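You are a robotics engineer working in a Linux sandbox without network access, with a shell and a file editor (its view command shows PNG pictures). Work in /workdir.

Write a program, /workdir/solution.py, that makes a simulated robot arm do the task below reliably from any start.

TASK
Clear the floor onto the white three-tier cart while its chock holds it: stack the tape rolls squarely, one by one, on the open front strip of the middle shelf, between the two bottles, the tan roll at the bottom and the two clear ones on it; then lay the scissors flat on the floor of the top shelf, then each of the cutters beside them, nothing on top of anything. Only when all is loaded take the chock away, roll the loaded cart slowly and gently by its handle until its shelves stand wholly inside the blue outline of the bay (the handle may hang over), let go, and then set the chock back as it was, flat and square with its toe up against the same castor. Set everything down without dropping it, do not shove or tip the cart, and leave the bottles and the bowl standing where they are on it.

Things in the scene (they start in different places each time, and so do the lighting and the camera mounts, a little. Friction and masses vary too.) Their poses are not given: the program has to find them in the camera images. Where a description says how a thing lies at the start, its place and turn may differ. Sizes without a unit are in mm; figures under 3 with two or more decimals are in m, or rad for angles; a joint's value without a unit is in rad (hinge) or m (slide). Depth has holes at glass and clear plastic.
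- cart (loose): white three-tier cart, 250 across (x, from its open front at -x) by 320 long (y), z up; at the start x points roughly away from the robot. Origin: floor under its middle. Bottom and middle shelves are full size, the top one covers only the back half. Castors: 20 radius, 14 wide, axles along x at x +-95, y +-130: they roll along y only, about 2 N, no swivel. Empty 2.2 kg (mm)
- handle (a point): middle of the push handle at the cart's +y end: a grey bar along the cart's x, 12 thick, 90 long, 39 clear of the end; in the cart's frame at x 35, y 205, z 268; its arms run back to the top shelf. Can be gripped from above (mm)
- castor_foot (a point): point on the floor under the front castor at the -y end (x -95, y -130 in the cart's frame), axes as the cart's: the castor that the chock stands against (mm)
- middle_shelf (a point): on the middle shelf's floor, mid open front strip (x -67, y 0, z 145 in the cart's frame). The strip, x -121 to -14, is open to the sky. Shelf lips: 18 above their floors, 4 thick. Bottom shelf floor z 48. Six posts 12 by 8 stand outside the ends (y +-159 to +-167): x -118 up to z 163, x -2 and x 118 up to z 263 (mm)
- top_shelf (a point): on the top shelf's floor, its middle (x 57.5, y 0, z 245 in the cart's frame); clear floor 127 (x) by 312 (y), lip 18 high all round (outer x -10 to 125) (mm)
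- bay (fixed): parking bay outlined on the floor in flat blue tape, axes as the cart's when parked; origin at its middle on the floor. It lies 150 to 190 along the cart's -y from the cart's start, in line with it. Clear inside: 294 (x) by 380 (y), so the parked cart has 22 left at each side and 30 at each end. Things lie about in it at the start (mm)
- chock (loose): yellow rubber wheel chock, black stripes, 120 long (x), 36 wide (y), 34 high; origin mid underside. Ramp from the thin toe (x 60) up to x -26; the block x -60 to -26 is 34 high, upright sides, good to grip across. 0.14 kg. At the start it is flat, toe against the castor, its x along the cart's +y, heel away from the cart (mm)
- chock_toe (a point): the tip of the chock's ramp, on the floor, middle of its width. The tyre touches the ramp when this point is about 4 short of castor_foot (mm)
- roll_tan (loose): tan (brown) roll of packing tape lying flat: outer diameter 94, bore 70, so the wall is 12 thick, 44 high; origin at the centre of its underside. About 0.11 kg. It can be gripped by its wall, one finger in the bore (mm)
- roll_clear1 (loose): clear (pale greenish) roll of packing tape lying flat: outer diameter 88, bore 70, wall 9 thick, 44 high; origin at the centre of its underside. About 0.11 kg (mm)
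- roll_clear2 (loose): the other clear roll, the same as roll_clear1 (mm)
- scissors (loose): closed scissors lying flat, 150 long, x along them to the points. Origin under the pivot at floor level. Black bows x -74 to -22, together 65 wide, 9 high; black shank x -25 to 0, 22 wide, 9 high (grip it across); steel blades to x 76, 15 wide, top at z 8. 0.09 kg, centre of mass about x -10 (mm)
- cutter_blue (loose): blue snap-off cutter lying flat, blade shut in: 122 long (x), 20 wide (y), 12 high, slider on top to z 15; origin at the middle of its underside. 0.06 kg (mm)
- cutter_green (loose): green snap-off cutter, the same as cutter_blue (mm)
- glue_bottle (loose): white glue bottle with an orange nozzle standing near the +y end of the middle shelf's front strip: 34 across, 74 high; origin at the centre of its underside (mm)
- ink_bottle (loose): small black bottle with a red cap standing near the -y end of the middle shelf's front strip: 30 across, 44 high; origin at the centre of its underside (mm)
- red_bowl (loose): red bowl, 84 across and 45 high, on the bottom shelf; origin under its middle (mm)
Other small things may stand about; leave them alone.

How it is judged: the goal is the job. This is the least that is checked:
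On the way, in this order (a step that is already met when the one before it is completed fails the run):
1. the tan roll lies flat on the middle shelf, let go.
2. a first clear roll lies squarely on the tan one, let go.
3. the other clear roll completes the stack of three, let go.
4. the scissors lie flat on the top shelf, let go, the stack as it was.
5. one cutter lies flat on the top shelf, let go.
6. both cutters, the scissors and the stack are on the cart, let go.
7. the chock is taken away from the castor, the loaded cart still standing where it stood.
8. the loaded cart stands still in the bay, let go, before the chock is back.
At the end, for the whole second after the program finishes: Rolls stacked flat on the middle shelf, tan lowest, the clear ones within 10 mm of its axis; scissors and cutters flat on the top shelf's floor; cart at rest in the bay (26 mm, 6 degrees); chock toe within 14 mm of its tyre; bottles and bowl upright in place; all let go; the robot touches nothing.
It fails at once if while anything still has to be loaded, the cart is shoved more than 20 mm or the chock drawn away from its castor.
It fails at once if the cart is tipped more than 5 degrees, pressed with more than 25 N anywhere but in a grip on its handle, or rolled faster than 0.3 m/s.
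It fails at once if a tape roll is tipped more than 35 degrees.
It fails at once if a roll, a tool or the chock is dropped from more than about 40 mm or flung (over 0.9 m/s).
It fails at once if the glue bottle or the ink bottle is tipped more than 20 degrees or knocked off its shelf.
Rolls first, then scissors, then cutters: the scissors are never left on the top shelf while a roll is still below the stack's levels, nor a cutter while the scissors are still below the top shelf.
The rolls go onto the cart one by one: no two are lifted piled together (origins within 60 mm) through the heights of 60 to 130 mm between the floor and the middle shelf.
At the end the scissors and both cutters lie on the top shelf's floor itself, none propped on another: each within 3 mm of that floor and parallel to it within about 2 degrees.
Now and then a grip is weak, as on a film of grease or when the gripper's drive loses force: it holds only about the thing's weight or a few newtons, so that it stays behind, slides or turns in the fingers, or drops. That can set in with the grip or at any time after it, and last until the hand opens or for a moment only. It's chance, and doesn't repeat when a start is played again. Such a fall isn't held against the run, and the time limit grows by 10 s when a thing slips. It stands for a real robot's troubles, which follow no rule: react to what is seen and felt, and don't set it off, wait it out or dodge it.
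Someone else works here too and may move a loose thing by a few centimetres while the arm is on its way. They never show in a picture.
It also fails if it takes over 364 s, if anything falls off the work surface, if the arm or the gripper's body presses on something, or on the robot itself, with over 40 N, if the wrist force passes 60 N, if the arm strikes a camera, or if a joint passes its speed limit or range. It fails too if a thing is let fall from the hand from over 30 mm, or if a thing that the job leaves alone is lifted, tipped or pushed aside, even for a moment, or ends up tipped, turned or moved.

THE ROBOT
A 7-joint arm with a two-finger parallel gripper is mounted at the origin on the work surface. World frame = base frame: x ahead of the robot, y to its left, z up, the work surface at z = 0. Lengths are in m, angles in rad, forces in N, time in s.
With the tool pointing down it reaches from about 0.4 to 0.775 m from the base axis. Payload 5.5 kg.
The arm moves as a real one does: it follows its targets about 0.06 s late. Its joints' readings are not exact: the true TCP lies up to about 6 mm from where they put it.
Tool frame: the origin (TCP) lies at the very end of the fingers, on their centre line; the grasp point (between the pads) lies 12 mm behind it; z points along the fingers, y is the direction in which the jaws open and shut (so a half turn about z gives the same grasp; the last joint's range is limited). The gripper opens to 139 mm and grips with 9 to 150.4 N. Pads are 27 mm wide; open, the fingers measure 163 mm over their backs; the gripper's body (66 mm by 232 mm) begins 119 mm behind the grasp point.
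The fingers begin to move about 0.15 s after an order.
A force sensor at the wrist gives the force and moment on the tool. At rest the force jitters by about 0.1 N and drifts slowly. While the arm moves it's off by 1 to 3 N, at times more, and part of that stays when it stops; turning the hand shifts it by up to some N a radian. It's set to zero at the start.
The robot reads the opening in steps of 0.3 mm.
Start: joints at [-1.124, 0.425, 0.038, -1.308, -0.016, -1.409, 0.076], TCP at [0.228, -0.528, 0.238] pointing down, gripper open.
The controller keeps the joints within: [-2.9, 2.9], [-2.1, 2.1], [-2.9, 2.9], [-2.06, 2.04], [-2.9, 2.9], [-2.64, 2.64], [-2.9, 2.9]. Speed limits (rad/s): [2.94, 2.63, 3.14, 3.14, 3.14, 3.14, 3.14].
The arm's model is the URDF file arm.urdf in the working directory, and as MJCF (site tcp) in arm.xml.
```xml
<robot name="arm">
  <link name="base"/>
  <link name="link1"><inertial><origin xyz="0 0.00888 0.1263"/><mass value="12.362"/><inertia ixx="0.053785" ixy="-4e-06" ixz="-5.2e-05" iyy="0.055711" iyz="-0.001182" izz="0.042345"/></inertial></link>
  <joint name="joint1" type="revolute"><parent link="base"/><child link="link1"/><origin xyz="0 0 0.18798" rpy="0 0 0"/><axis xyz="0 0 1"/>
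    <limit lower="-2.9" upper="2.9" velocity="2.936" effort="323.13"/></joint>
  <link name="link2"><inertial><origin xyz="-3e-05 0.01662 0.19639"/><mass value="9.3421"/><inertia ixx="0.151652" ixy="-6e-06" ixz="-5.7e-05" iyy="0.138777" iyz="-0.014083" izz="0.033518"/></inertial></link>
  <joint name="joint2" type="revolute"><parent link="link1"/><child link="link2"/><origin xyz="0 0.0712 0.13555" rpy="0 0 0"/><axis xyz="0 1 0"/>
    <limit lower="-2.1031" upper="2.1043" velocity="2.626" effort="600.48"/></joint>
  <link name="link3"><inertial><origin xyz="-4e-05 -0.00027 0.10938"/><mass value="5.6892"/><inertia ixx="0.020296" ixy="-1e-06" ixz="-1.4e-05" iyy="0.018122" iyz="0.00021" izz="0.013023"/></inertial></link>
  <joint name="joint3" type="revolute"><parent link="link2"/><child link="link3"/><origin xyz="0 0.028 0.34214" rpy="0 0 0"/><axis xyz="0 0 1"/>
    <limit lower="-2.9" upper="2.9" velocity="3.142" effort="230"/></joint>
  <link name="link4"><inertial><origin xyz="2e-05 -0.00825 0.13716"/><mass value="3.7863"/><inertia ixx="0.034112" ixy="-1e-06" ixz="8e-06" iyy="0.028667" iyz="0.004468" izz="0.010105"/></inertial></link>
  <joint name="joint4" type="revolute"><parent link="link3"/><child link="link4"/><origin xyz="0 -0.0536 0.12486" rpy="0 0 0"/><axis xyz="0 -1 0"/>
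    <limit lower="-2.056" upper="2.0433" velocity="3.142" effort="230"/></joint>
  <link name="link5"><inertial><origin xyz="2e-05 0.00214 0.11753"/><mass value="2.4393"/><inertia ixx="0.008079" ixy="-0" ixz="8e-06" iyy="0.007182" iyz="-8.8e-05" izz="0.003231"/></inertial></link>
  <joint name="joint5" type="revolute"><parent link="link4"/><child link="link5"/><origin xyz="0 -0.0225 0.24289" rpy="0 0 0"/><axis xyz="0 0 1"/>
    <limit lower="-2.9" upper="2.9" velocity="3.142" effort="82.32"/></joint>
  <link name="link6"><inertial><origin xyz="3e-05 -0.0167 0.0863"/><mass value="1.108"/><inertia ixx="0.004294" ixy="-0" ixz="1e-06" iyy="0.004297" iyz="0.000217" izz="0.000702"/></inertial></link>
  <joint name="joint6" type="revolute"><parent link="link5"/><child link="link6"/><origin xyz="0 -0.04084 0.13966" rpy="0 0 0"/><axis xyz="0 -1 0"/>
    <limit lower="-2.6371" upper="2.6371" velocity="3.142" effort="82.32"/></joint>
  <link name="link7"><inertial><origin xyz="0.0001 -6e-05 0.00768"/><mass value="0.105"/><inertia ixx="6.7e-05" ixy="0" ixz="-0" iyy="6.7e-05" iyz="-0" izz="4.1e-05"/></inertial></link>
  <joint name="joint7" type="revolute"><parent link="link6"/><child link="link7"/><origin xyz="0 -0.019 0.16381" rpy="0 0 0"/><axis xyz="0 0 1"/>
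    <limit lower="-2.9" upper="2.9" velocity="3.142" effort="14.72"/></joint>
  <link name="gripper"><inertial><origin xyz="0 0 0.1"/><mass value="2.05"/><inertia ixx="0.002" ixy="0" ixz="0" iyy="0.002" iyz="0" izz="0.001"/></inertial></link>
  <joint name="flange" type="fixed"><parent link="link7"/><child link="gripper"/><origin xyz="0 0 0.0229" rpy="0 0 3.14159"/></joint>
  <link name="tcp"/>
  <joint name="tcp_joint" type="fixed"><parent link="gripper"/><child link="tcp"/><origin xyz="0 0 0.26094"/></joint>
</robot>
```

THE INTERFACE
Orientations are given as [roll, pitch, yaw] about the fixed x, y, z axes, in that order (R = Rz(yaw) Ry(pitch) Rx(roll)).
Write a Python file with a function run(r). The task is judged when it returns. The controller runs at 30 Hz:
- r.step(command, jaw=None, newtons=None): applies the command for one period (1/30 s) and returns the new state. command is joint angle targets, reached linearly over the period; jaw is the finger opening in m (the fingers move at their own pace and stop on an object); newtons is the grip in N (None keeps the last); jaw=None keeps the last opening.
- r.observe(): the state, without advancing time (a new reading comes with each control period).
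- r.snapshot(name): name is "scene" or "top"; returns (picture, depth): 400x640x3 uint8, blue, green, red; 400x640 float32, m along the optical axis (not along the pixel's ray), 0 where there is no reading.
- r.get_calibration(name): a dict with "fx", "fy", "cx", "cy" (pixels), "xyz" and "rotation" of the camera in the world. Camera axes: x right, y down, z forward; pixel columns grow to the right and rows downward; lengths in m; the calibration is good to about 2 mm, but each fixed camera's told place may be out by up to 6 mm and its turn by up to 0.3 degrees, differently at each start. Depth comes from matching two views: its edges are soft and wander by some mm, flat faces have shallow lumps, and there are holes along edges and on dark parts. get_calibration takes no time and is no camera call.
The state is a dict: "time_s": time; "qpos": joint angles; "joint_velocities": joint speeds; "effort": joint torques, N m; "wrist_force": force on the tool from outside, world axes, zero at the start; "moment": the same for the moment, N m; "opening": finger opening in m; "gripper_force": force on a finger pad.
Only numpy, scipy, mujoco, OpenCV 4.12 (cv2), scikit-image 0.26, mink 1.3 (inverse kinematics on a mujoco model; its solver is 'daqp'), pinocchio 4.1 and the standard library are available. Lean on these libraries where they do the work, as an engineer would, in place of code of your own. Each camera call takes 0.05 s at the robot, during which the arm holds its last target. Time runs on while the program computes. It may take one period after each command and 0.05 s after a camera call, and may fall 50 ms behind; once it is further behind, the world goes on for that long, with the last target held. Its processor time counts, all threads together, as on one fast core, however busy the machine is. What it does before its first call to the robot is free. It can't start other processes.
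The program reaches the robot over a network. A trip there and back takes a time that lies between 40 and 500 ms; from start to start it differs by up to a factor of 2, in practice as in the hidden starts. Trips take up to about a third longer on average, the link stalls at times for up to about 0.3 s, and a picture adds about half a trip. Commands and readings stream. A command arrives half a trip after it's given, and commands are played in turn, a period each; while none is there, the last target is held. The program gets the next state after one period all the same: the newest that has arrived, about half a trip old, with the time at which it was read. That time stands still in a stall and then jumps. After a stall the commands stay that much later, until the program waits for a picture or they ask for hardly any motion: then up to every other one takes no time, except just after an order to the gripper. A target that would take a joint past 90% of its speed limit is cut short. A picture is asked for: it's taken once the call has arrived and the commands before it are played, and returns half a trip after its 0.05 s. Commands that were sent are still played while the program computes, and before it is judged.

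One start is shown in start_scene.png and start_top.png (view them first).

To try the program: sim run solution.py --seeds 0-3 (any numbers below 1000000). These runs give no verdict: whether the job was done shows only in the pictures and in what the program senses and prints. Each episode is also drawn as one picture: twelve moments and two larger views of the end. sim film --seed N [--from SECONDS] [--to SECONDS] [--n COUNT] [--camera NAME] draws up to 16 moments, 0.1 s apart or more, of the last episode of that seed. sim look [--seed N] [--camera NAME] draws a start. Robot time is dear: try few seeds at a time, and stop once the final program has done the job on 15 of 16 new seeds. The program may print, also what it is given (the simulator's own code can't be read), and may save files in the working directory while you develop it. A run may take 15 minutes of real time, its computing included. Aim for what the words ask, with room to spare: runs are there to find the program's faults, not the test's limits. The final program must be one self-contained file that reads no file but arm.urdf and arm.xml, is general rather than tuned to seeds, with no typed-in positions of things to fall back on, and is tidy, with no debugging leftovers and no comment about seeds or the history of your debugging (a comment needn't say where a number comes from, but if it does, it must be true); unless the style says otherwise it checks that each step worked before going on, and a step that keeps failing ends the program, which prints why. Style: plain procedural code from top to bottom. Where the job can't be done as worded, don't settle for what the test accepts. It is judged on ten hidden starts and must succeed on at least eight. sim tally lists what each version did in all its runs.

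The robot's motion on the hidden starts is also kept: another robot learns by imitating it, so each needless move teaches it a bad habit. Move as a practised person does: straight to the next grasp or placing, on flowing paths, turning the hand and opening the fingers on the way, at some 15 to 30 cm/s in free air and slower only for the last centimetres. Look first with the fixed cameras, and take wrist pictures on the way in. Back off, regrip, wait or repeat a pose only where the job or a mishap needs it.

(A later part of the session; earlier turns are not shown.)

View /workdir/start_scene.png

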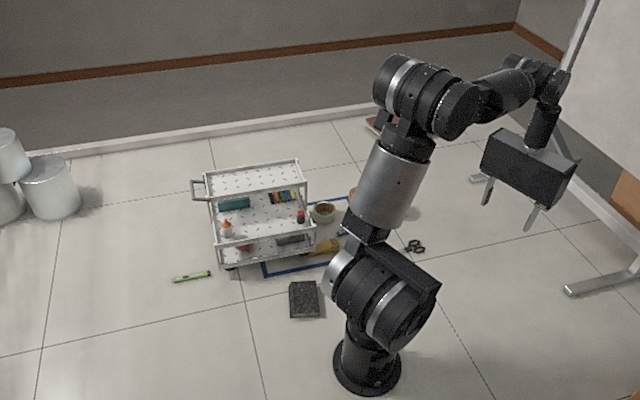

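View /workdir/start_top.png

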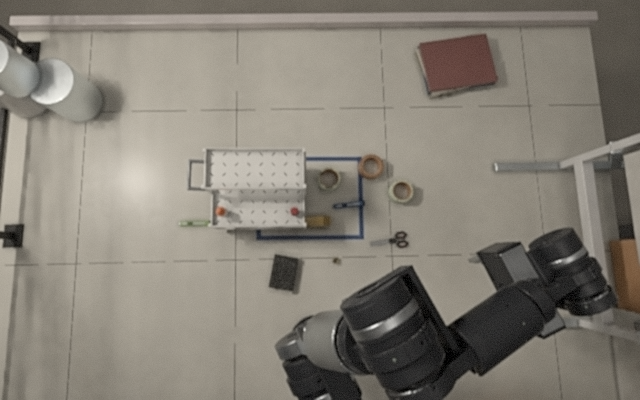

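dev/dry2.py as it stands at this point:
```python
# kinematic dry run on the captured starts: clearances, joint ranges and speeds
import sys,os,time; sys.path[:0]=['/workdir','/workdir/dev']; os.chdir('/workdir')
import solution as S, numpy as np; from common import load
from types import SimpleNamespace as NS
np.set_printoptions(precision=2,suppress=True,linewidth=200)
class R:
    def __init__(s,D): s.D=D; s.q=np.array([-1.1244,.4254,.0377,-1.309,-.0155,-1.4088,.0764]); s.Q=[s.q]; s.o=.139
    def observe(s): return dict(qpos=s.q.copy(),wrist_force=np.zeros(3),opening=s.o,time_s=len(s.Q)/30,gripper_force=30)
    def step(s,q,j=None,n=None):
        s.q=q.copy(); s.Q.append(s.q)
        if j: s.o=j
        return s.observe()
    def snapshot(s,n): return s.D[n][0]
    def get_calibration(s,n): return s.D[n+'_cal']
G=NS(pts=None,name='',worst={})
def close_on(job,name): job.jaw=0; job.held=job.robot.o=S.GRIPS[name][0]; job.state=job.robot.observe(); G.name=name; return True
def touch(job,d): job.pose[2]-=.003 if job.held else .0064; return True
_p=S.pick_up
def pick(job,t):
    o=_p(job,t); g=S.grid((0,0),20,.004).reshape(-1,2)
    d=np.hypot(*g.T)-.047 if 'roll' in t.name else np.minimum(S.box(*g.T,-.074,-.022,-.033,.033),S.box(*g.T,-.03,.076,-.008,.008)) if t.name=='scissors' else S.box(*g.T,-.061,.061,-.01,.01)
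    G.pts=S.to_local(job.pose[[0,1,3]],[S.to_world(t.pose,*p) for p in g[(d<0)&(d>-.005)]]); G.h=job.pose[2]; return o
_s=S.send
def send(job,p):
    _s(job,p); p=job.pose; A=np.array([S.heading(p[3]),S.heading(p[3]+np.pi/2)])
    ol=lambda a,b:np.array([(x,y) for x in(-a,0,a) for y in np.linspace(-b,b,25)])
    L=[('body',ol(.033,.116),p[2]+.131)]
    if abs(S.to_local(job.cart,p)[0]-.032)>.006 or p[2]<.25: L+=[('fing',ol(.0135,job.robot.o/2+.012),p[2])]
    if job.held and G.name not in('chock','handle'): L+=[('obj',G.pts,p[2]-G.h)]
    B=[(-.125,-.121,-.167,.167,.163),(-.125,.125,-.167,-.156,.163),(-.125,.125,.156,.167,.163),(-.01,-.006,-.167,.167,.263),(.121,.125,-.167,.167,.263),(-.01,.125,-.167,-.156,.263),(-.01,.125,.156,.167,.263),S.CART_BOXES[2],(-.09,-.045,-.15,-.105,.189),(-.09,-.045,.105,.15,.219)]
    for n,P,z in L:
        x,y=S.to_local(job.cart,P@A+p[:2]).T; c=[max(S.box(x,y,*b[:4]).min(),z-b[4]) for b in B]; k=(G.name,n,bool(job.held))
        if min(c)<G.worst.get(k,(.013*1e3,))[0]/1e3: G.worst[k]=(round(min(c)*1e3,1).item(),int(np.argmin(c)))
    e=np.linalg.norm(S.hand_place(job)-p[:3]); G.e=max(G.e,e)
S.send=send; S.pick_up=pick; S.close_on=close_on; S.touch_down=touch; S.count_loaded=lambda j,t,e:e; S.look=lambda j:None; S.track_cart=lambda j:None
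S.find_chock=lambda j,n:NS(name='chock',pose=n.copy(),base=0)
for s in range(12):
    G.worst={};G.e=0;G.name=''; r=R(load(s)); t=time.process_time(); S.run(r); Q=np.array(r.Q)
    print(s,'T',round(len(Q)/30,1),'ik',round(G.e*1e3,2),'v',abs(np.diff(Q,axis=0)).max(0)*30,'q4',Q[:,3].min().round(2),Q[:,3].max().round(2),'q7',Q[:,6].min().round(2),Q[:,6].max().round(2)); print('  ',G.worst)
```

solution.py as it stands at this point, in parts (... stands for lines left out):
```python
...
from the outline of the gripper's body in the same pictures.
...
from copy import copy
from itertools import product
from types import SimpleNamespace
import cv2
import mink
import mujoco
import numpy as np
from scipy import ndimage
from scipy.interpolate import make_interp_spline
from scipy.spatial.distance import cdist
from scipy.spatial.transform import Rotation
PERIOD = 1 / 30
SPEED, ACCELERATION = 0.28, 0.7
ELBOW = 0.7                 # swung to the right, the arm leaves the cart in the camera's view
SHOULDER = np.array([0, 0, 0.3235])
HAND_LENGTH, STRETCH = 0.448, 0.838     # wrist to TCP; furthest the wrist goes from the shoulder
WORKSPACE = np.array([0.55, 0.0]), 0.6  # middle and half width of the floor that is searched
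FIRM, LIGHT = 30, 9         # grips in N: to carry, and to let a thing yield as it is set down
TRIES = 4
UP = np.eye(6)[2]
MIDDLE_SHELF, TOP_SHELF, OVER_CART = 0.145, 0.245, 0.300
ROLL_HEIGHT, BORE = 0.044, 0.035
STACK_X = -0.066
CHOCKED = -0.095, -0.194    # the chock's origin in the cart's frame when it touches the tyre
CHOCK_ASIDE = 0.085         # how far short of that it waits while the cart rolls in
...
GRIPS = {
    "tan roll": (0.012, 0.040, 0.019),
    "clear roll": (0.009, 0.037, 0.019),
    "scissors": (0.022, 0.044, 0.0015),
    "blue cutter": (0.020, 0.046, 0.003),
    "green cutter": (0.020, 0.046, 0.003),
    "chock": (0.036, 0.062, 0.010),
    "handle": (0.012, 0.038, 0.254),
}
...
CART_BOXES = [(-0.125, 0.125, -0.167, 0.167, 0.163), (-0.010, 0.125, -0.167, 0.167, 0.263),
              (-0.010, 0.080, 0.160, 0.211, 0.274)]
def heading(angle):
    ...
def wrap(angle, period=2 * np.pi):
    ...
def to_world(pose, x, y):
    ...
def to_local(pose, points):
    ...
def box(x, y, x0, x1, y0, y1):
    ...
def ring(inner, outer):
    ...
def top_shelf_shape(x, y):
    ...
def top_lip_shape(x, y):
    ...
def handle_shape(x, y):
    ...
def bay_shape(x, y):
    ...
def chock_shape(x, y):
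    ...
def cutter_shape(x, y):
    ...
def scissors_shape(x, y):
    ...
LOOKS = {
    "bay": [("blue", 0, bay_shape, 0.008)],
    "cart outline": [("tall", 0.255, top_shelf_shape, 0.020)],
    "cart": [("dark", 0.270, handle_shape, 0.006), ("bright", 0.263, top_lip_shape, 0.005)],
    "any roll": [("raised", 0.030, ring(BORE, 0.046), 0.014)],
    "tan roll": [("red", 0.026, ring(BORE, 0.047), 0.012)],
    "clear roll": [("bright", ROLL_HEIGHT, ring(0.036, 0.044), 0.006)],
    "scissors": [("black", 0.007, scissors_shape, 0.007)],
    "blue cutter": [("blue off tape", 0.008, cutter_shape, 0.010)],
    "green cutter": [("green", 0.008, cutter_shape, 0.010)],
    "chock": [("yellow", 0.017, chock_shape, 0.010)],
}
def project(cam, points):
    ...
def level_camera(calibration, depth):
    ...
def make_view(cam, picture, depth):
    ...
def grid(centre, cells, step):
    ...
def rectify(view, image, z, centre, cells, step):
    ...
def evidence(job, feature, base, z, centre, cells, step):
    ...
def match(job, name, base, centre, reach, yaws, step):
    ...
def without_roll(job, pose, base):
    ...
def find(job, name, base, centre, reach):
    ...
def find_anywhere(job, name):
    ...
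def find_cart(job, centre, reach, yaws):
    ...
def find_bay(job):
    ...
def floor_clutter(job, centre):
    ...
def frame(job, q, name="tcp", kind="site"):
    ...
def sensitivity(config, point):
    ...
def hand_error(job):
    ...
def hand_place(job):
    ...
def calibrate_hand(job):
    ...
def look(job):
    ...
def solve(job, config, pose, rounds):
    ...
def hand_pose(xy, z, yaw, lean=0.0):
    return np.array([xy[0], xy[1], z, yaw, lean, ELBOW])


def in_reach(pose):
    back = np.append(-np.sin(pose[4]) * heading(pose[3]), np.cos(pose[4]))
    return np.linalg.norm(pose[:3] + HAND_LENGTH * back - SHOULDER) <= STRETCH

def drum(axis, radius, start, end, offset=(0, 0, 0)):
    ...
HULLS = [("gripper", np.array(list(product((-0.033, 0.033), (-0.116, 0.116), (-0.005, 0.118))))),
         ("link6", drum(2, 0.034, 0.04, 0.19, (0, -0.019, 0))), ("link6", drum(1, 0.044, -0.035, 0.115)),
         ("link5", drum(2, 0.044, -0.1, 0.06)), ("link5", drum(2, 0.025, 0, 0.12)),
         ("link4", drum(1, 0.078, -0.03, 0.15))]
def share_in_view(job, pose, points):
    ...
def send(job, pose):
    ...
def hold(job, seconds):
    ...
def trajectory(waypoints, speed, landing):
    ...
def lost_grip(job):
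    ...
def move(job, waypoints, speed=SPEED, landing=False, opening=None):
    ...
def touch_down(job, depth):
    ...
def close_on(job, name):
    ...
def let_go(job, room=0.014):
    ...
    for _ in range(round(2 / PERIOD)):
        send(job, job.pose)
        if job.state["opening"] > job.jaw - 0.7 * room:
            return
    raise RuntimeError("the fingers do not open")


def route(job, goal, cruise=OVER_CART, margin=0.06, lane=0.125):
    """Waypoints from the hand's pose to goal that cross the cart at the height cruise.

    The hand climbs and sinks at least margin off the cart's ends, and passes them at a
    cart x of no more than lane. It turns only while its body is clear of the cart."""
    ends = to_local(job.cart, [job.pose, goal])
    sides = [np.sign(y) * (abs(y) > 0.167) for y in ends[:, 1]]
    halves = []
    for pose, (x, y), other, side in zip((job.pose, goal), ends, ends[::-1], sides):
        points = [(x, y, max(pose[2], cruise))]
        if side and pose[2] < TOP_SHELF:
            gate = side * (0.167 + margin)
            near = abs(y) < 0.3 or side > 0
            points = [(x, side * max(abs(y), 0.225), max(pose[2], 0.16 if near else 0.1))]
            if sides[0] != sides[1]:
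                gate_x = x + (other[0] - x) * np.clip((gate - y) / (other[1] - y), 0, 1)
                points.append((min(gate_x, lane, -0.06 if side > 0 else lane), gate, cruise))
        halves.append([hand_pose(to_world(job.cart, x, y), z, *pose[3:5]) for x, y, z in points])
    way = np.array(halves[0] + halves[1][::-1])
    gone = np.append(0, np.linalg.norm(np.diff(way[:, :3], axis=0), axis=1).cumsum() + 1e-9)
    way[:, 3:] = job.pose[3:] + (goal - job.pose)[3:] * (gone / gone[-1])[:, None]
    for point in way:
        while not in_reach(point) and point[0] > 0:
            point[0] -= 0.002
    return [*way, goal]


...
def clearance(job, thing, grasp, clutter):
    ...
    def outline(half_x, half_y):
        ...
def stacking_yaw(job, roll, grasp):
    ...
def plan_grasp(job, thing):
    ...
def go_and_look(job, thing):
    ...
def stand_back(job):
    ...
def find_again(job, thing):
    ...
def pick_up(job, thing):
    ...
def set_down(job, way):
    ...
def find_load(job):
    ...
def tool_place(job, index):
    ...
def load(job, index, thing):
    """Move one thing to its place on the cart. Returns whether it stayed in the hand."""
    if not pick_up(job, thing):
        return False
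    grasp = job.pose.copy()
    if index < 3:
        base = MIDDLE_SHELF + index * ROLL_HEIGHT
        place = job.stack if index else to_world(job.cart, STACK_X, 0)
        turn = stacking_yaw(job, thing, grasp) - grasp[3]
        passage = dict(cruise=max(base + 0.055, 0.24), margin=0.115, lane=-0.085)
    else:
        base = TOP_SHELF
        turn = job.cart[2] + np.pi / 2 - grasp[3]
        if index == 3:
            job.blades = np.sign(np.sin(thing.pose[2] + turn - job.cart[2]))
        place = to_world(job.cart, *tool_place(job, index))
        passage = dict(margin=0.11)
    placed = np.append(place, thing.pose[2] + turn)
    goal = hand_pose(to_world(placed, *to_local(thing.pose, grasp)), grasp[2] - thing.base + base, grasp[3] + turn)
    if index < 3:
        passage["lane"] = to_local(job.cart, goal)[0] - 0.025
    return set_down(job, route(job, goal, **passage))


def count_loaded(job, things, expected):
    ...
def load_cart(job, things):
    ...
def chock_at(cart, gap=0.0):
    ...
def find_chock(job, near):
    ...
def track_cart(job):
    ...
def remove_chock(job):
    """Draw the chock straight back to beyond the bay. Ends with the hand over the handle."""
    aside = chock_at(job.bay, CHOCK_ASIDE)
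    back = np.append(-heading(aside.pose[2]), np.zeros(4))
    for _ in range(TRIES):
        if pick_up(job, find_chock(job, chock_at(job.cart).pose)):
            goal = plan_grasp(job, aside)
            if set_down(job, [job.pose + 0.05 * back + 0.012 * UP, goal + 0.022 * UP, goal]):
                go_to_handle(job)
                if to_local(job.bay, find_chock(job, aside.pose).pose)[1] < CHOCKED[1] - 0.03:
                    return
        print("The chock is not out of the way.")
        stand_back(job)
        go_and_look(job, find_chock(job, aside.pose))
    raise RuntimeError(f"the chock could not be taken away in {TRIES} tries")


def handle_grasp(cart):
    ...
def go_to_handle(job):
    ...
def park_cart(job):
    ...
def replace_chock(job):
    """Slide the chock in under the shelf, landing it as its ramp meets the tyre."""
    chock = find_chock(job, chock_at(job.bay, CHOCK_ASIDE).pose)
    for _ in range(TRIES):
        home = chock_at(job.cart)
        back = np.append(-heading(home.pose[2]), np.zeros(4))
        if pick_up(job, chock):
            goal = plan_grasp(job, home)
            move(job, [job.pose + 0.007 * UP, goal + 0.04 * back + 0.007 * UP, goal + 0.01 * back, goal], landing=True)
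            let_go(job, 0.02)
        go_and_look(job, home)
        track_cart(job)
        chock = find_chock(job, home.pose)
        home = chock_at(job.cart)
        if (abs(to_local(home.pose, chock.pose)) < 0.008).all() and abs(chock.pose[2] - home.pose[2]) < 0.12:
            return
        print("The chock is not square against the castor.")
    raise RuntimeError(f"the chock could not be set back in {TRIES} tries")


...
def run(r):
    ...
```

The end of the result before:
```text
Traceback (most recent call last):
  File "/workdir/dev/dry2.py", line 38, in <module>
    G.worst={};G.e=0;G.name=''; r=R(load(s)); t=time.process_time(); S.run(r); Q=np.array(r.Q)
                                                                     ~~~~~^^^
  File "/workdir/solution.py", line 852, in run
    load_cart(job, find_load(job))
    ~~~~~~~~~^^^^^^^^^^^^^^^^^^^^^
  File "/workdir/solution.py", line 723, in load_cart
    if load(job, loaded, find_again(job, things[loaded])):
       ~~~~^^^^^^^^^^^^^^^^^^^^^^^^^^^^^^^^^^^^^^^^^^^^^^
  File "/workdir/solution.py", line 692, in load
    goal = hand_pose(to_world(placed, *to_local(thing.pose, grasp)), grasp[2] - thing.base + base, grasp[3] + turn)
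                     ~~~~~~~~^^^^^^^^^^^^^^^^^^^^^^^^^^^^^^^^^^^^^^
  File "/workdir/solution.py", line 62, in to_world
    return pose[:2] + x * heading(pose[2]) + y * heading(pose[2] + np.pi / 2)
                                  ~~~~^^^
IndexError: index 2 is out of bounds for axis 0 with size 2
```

```bash
cd /workdir/dev; sed -i "s/S.count_loaded=lambda j,t,e:e;/S.count_loaded=lambda j,t,e:(setattr(j,'stack',S.to_world(j.cart,S.STACK_X,0)),e)[1];/" dry2.py; python dry2.py | grep -v "not well"
```

```text
The cart is loaded, parked and chocked.
0 T 64.9 ik 18.81 v [0.85 0.62 0.55 0.88 0.49 0.74 1.28] q4 -2.06 -0.78 q7 -1.82 0.93
   {('tan roll', 'obj', True): (9.8, 0), ('clear roll', 'obj', True): (10.8, 3), ('blue cutter', 'fing', False): (7.5, 4), ('green cutter', 'obj', True): (12.8, 0), ('green cutter', 'fing', False): (7.5, 3)}
The cart is loaded, parked and chocked.
1 T 67.2 ik 24.67 v [0.87 0.65 0.7  0.72 0.47 0.7  1.45] q4 -2.06 -0.91 q7 -2.31 0.87
   {('tan roll', 'obj', True): (9.9, 0), ('clear roll', 'obj', True): (10.9, 3), ('green cutter', 'fing', False): (7.5, 4), ('blue cutter', 'obj', True): (6.3, 7), ('blue cutter', 'fing', False): (7.5, 3)}
The cart is loaded, parked and chocked.
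2 T 65.1 ik 21.45 v [0.9  0.65 0.51 0.74 0.51 0.71 1.22] q4 -2.06 -0.91 q7 -1.93 0.88
   {('tan roll', 'obj', True): (10.1, 0), ('clear roll', 'obj', True): (11.1, 3), ('blue cutter', 'fing', False): (7.5, 4), ('green cutter', 'fing', False): (7.5, 3)}
The cart is loaded, parked and chocked.
3 T 65.8 ik 21.41 v [0.92 0.64 0.62 0.74 0.48 0.71 1.22] q4 -2.06 -0.96 q7 -1.96 0.85
   {('tan roll', 'obj', True): (10.8, 0), ('clear roll', 'obj', True): (11.8, 3), ('green cutter', 'fing', False): (7.5, 4), ('blue cutter', 'fing', False): (7.5, 3)}
The cart is loaded, parked and chocked.
4 T 65.1 ik 22.9 v [0.92 0.68 0.56 0.9  0.48 0.7  1.23] q4 -2.06 -0.75 q7 -1.97 0.92
   {('tan roll', 'obj', True): (9.9, 0), ('clear roll', 'obj', True): (10.9, 3), ('green cutter', 'fing', False): (7.1, 7), ('blue cutter', 'fing', False): (7.5, 3)}
Stopped: the hand cannot get at the chock.
5 T 47.2 ik 19.28 v [0.74 0.62 0.58 0.62 0.41 0.71 1.25] q4 -2.06 -1.08 q7 -2.12 1.26
   {('tan roll', 'obj', True): (4.4, 3), ('clear roll', 'obj', True): (11.5, 3), ('green cutter', 'fing', False): (7.5, 4), ('blue cutter', 'fing', False): (7.5, 3)}
Stopped: the hand cannot get at the chock.
6 T 48.3 ik 12.23 v [0.68 0.6  0.46 0.73 0.44 0.69 1.32] q4 -2.06 -0.88 q7 -1.82 0.24
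   {('tan roll', 'obj', True): (10.8, 0), ('clear roll', 'obj', True): (-1.6, 1), ('clear roll', 'body', False): (9.5, 1), ('clear roll', 'body', True): (9.5, 1), ('green cutter', 'fing', False): (7.5, 4), ('blue cutter', 'fing', False): (7.5, 3)}
The cart is loaded, parked and chocked.
7 T 65.9 ik 26.4 v [0.95 0.62 0.49 0.89 0.51 0.71 1.25] q4 -2.06 -0.79 q7 -1.86 0.94
   {('tan roll', 'obj', True): (10.4, 0), ('clear roll', 'obj', True): (11.4, 3), ('green cutter', 'fing', False): (7.5, 4), ('blue cutter', 'fing', False): (7.5, 3)}
Stopped: the hand cannot get at the chock.
8 T 48.0 ik 21.59 v [0.93 0.62 0.53 0.7  0.45 0.71 1.26] q4 -2.06 -1.14 q7 -1.78 0.2
   {('tan roll', 'obj', True): (10.3, 0), ('clear roll', 'obj', True): (11.3, 3), ('blue cutter', 'fing', False): (7.5, 4), ('green cutter', 'fing', False): (7.5, 3)}
The cart is loaded, parked and chocked.
9 T 65.0 ik 2.79 v [0.65 0.58 0.37 0.73 0.47 0.7  1.45] q4 -2.06 -0.83 q7 -1.93 1.56
   {('tan roll', 'obj', True): (-1.9, 3), ('clear roll', 'obj', True): (11.3, 3), ('green cutter', 'fing', False): (7.5, 4), ('blue cutter', 'fing', False): (7.5, 3)}
The cart is loaded, parked and chocked.
10 T 65.1 ik 22.44 v [0.94 0.66 0.51 0.75 0.46 0.71 1.22] q4 -2.06 -0.95 q7 -2.18 0.87
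   {('tan roll', 'obj', True): (10.2, 0), ('clear roll', 'obj', True): (11.2, 3), ('green cutter', 'fing', False): (7.5, 4), ('blue cutter', 'fing', False): (7.5, 3)}
The cart is loaded, parked and chocked.
11 T 64.1 ik 19.66 v [0.82 0.62 0.54 0.65 0.49 0.71 1.44] q4 -2.06 -1.02 q7 -1.94 1.56
   {('tan roll', 'obj', True): (0.0, 3), ('clear roll', 'obj', True): (11.2, 3), ('blue cutter', 'fing', False): (7.5, 4), ('green cutter', 'fing', False): (7.5, 3)}
```

```bash
cd /workdir/dev; cat > ed.py <<'E'
def edit(*pairs):
    s=open('/workdir/solution.py').read()
    for a,b in pairs:
        assert s.count(a)==1,(s.count(a),a)
        s=s.replace(a,b)
    open('/workdir/solution.py','w').write(s)
E
python - <<'E'
from ed import edit
edit(('''    return np.array([xy[0], xy[1], z, yaw, lean, ELBOW])


def in_reach(pose):
    back = np.append(-np.sin(pose[4]) * heading(pose[3]), np.cos(pose[4]))
    return np.linalg.norm(pose[:3] + HAND_LENGTH * back - SHOULDER) <= STRETCH
''','''    """A full pose. Near the base the elbow swings back, or joint 4 would run out of range."""
    pose = np.array([xy[0], xy[1], z, yaw, lean])
    return np.append(pose, np.clip(9 * (extension(pose) - 0.435), -ELBOW, ELBOW))


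def extension(pose):
    back = np.append(-np.sin(pose[4]) * heading(pose[3]), np.cos(pose[4]))
    return np.linalg.norm(pose[:3] + HAND_LENGTH * back - SHOULDER)


def in_reach(pose):
    return 0.385 <= extension(pose) <= STRETCH


def carried_to(job, thing, pose, base):
    """The hand's pose that brings the thing just gripped to pose at the height base."""
    return hand_pose(to_world(pose, *to_local(thing.pose, job.pose)), job.pose[2] + base - thing.base,
                     job.pose[3] + pose[2] - thing.pose[2])
'''),
("way[:, 3:] = job.pose[3:] + (goal - job.pose)[3:] *","way[:, 3:5] = job.pose[3:5] + (goal - job.pose)[3:5] *"),
("while not in_reach(point) and","while extension(point) > STRETCH and"),
("max(abs(y), 0.225)","max(abs(y), 0.25)"),("-0.06 if side > 0","-0.075 if side > 0"),("margin=0.06,","margin=0.075,"),
("        passage = dict(cruise=max(base + 0.055, 0.24), margin=0.115, lane=-0.085)\n",
"""        goal = carried_to(job, thing, np.append(place, thing.pose[2] + turn), base)
        x, y = to_local(job.cart, goal)
        way = route(job, goal, cruise=max(base + 0.055, 0.24), margin=0.1 - min(y, 0), lane=x - 0.025)
"""),
('''        passage = dict(margin=0.11)
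    placed = np.append(place, thing.pose[2] + turn)
    goal = hand_pose(to_world(placed, *to_local(thing.pose, grasp)), grasp[2] - thing.base + base, grasp[3] + turn)
    if index < 3:
        passage["lane"] = to_local(job.cart, goal)[0] - 0.025
    return set_down(job, route(job, goal, **passage))
''','''        way = route(job, carried_to(job, thing, np.append(place, thing.pose[2] + turn), base), margin=0.11)
    return set_down(job, way)
'''),
('''        if pick_up(job, find_chock(job, chock_at(job.cart).pose)):
            goal = plan_grasp(job, aside)
''','''        chock = find_chock(job, chock_at(job.cart).pose)
        if pick_up(job, chock):
            goal = carried_to(job, chock, aside.pose, 0)
'''),("goal = plan_grasp(job, home)","goal = carried_to(job, chock, home.pose, 0)"))
E
sed -i 's/(.013\*1e3,)/(9.7,)/' dry2.py; python dry2.py | grep -v "^The"
```

```text
0 T 65.6 ik 5.23 v [1.05 0.62 1.4  0.88 0.45 0.72 1.28] q4 -2.06 -0.78 q7 -1.82 0.93
   {('blue cutter', 'fing', False): (7.5, 4), ('green cutter', 'fing', False): (7.5, 3)}
1 T 68.3 ik 3.44 v [1.13 0.63 1.4  0.72 0.47 0.7  1.45] q4 -2.06 -0.91 q7 -2.32 0.87
   {('green cutter', 'fing', False): (7.5, 4), ('blue cutter', 'obj', True): (6.3, 7), ('blue cutter', 'fing', False): (7.5, 3)}
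2 T 65.7 ik 4.86 v [1.14 0.66 1.4  0.74 0.46 0.71 1.22] q4 -2.06 -0.91 q7 -1.93 0.88
   {('blue cutter', 'fing', False): (7.5, 4), ('green cutter', 'fing', False): (7.5, 3)}
3 T 66.4 ik 4.55 v [1.14 0.63 1.4  0.63 0.48 0.71 1.23] q4 -2.06 -1.02 q7 -1.98 0.85
   {('green cutter', 'fing', False): (7.5, 4), ('blue cutter', 'fing', False): (7.5, 3)}
4 T 66.0 ik 2.66 v [1.21 0.67 1.4  0.9  0.46 0.7  1.23] q4 -2.06 -0.75 q7 -1.97 0.92
   {('green cutter', 'fing', False): (7.5, 4), ('blue cutter', 'fing', False): (7.5, 3)}
Stopped: the hand cannot get at the chock.
5 T 57.8 ik 3.33 v [1.03 0.62 1.4  0.66 0.42 0.7  1.25] q4 -2.06 -0.95 q7 -2.12 1.26
   {('tan roll', 'obj', True): (4.6, 3), ('green cutter', 'fing', False): (7.5, 4), ('blue cutter', 'fing', False): (7.5, 3)}
Stopped: the hand cannot get at the chock.
6 T 58.5 ik 3.27 v [1.01 0.58 1.4  0.85 0.44 0.69 1.31] q4 -2.06 -0.72 q7 -1.82 0.81
   {('clear roll', 'body', False): (9.5, 1), ('clear roll', 'body', True): (9.6, 1), ('clear roll', 'obj', True): (-1.6, 1), ('green cutter', 'fing', False): (7.5, 4), ('blue cutter', 'fing', False): (7.5, 3)}
7 T 67.0 ik 3.23 v [1.24 0.61 1.4  0.89 0.48 0.7  1.25] q4 -2.06 -0.79 q7 -1.86 0.94
   {('green cutter', 'fing', False): (7.5, 4), ('blue cutter', 'fing', False): (7.5, 3)}
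Stopped: the hand cannot get at the chock.
8 T 58.6 ik 4.42 v [1.12 0.61 1.4  0.7  0.45 0.71 1.26] q4 -2.06 -1.0 q7 -1.87 0.85
   {('blue cutter', 'fing', False): (7.5, 4), ('green cutter', 'fing', False): (7.5, 3)}
9 T 65.5 ik 2.79 v [1.01 0.58 1.4  0.73 0.47 0.7  1.41] q4 -2.06 -0.83 q7 -1.93 1.56
   {('tan roll', 'obj', True): (-1.3, 3), ('green cutter', 'fing', False): (7.5, 4), ('blue cutter', 'fing', False): (7.5, 3)}
10 T 65.7 ik 4.47 v [1.15 0.67 1.4  0.75 0.45 0.71 1.22] q4 -2.06 -0.95 q7 -2.18 0.87
   {('green cutter', 'fing', False): (7.5, 4), ('blue cutter', 'fing', False): (7.5, 3)}
11 T 64.8 ik 3.61 v [1.12 0.62 1.4  0.63 0.49 0.71 1.42] q4 -2.06 -1.02 q7 -1.94 1.56
   {('tan roll', 'obj', True): (0.1, 3), ('blue cutter', 'fing', False): (7.5, 4), ('green cutter', 'fing', False): (7.5, 3)}
```

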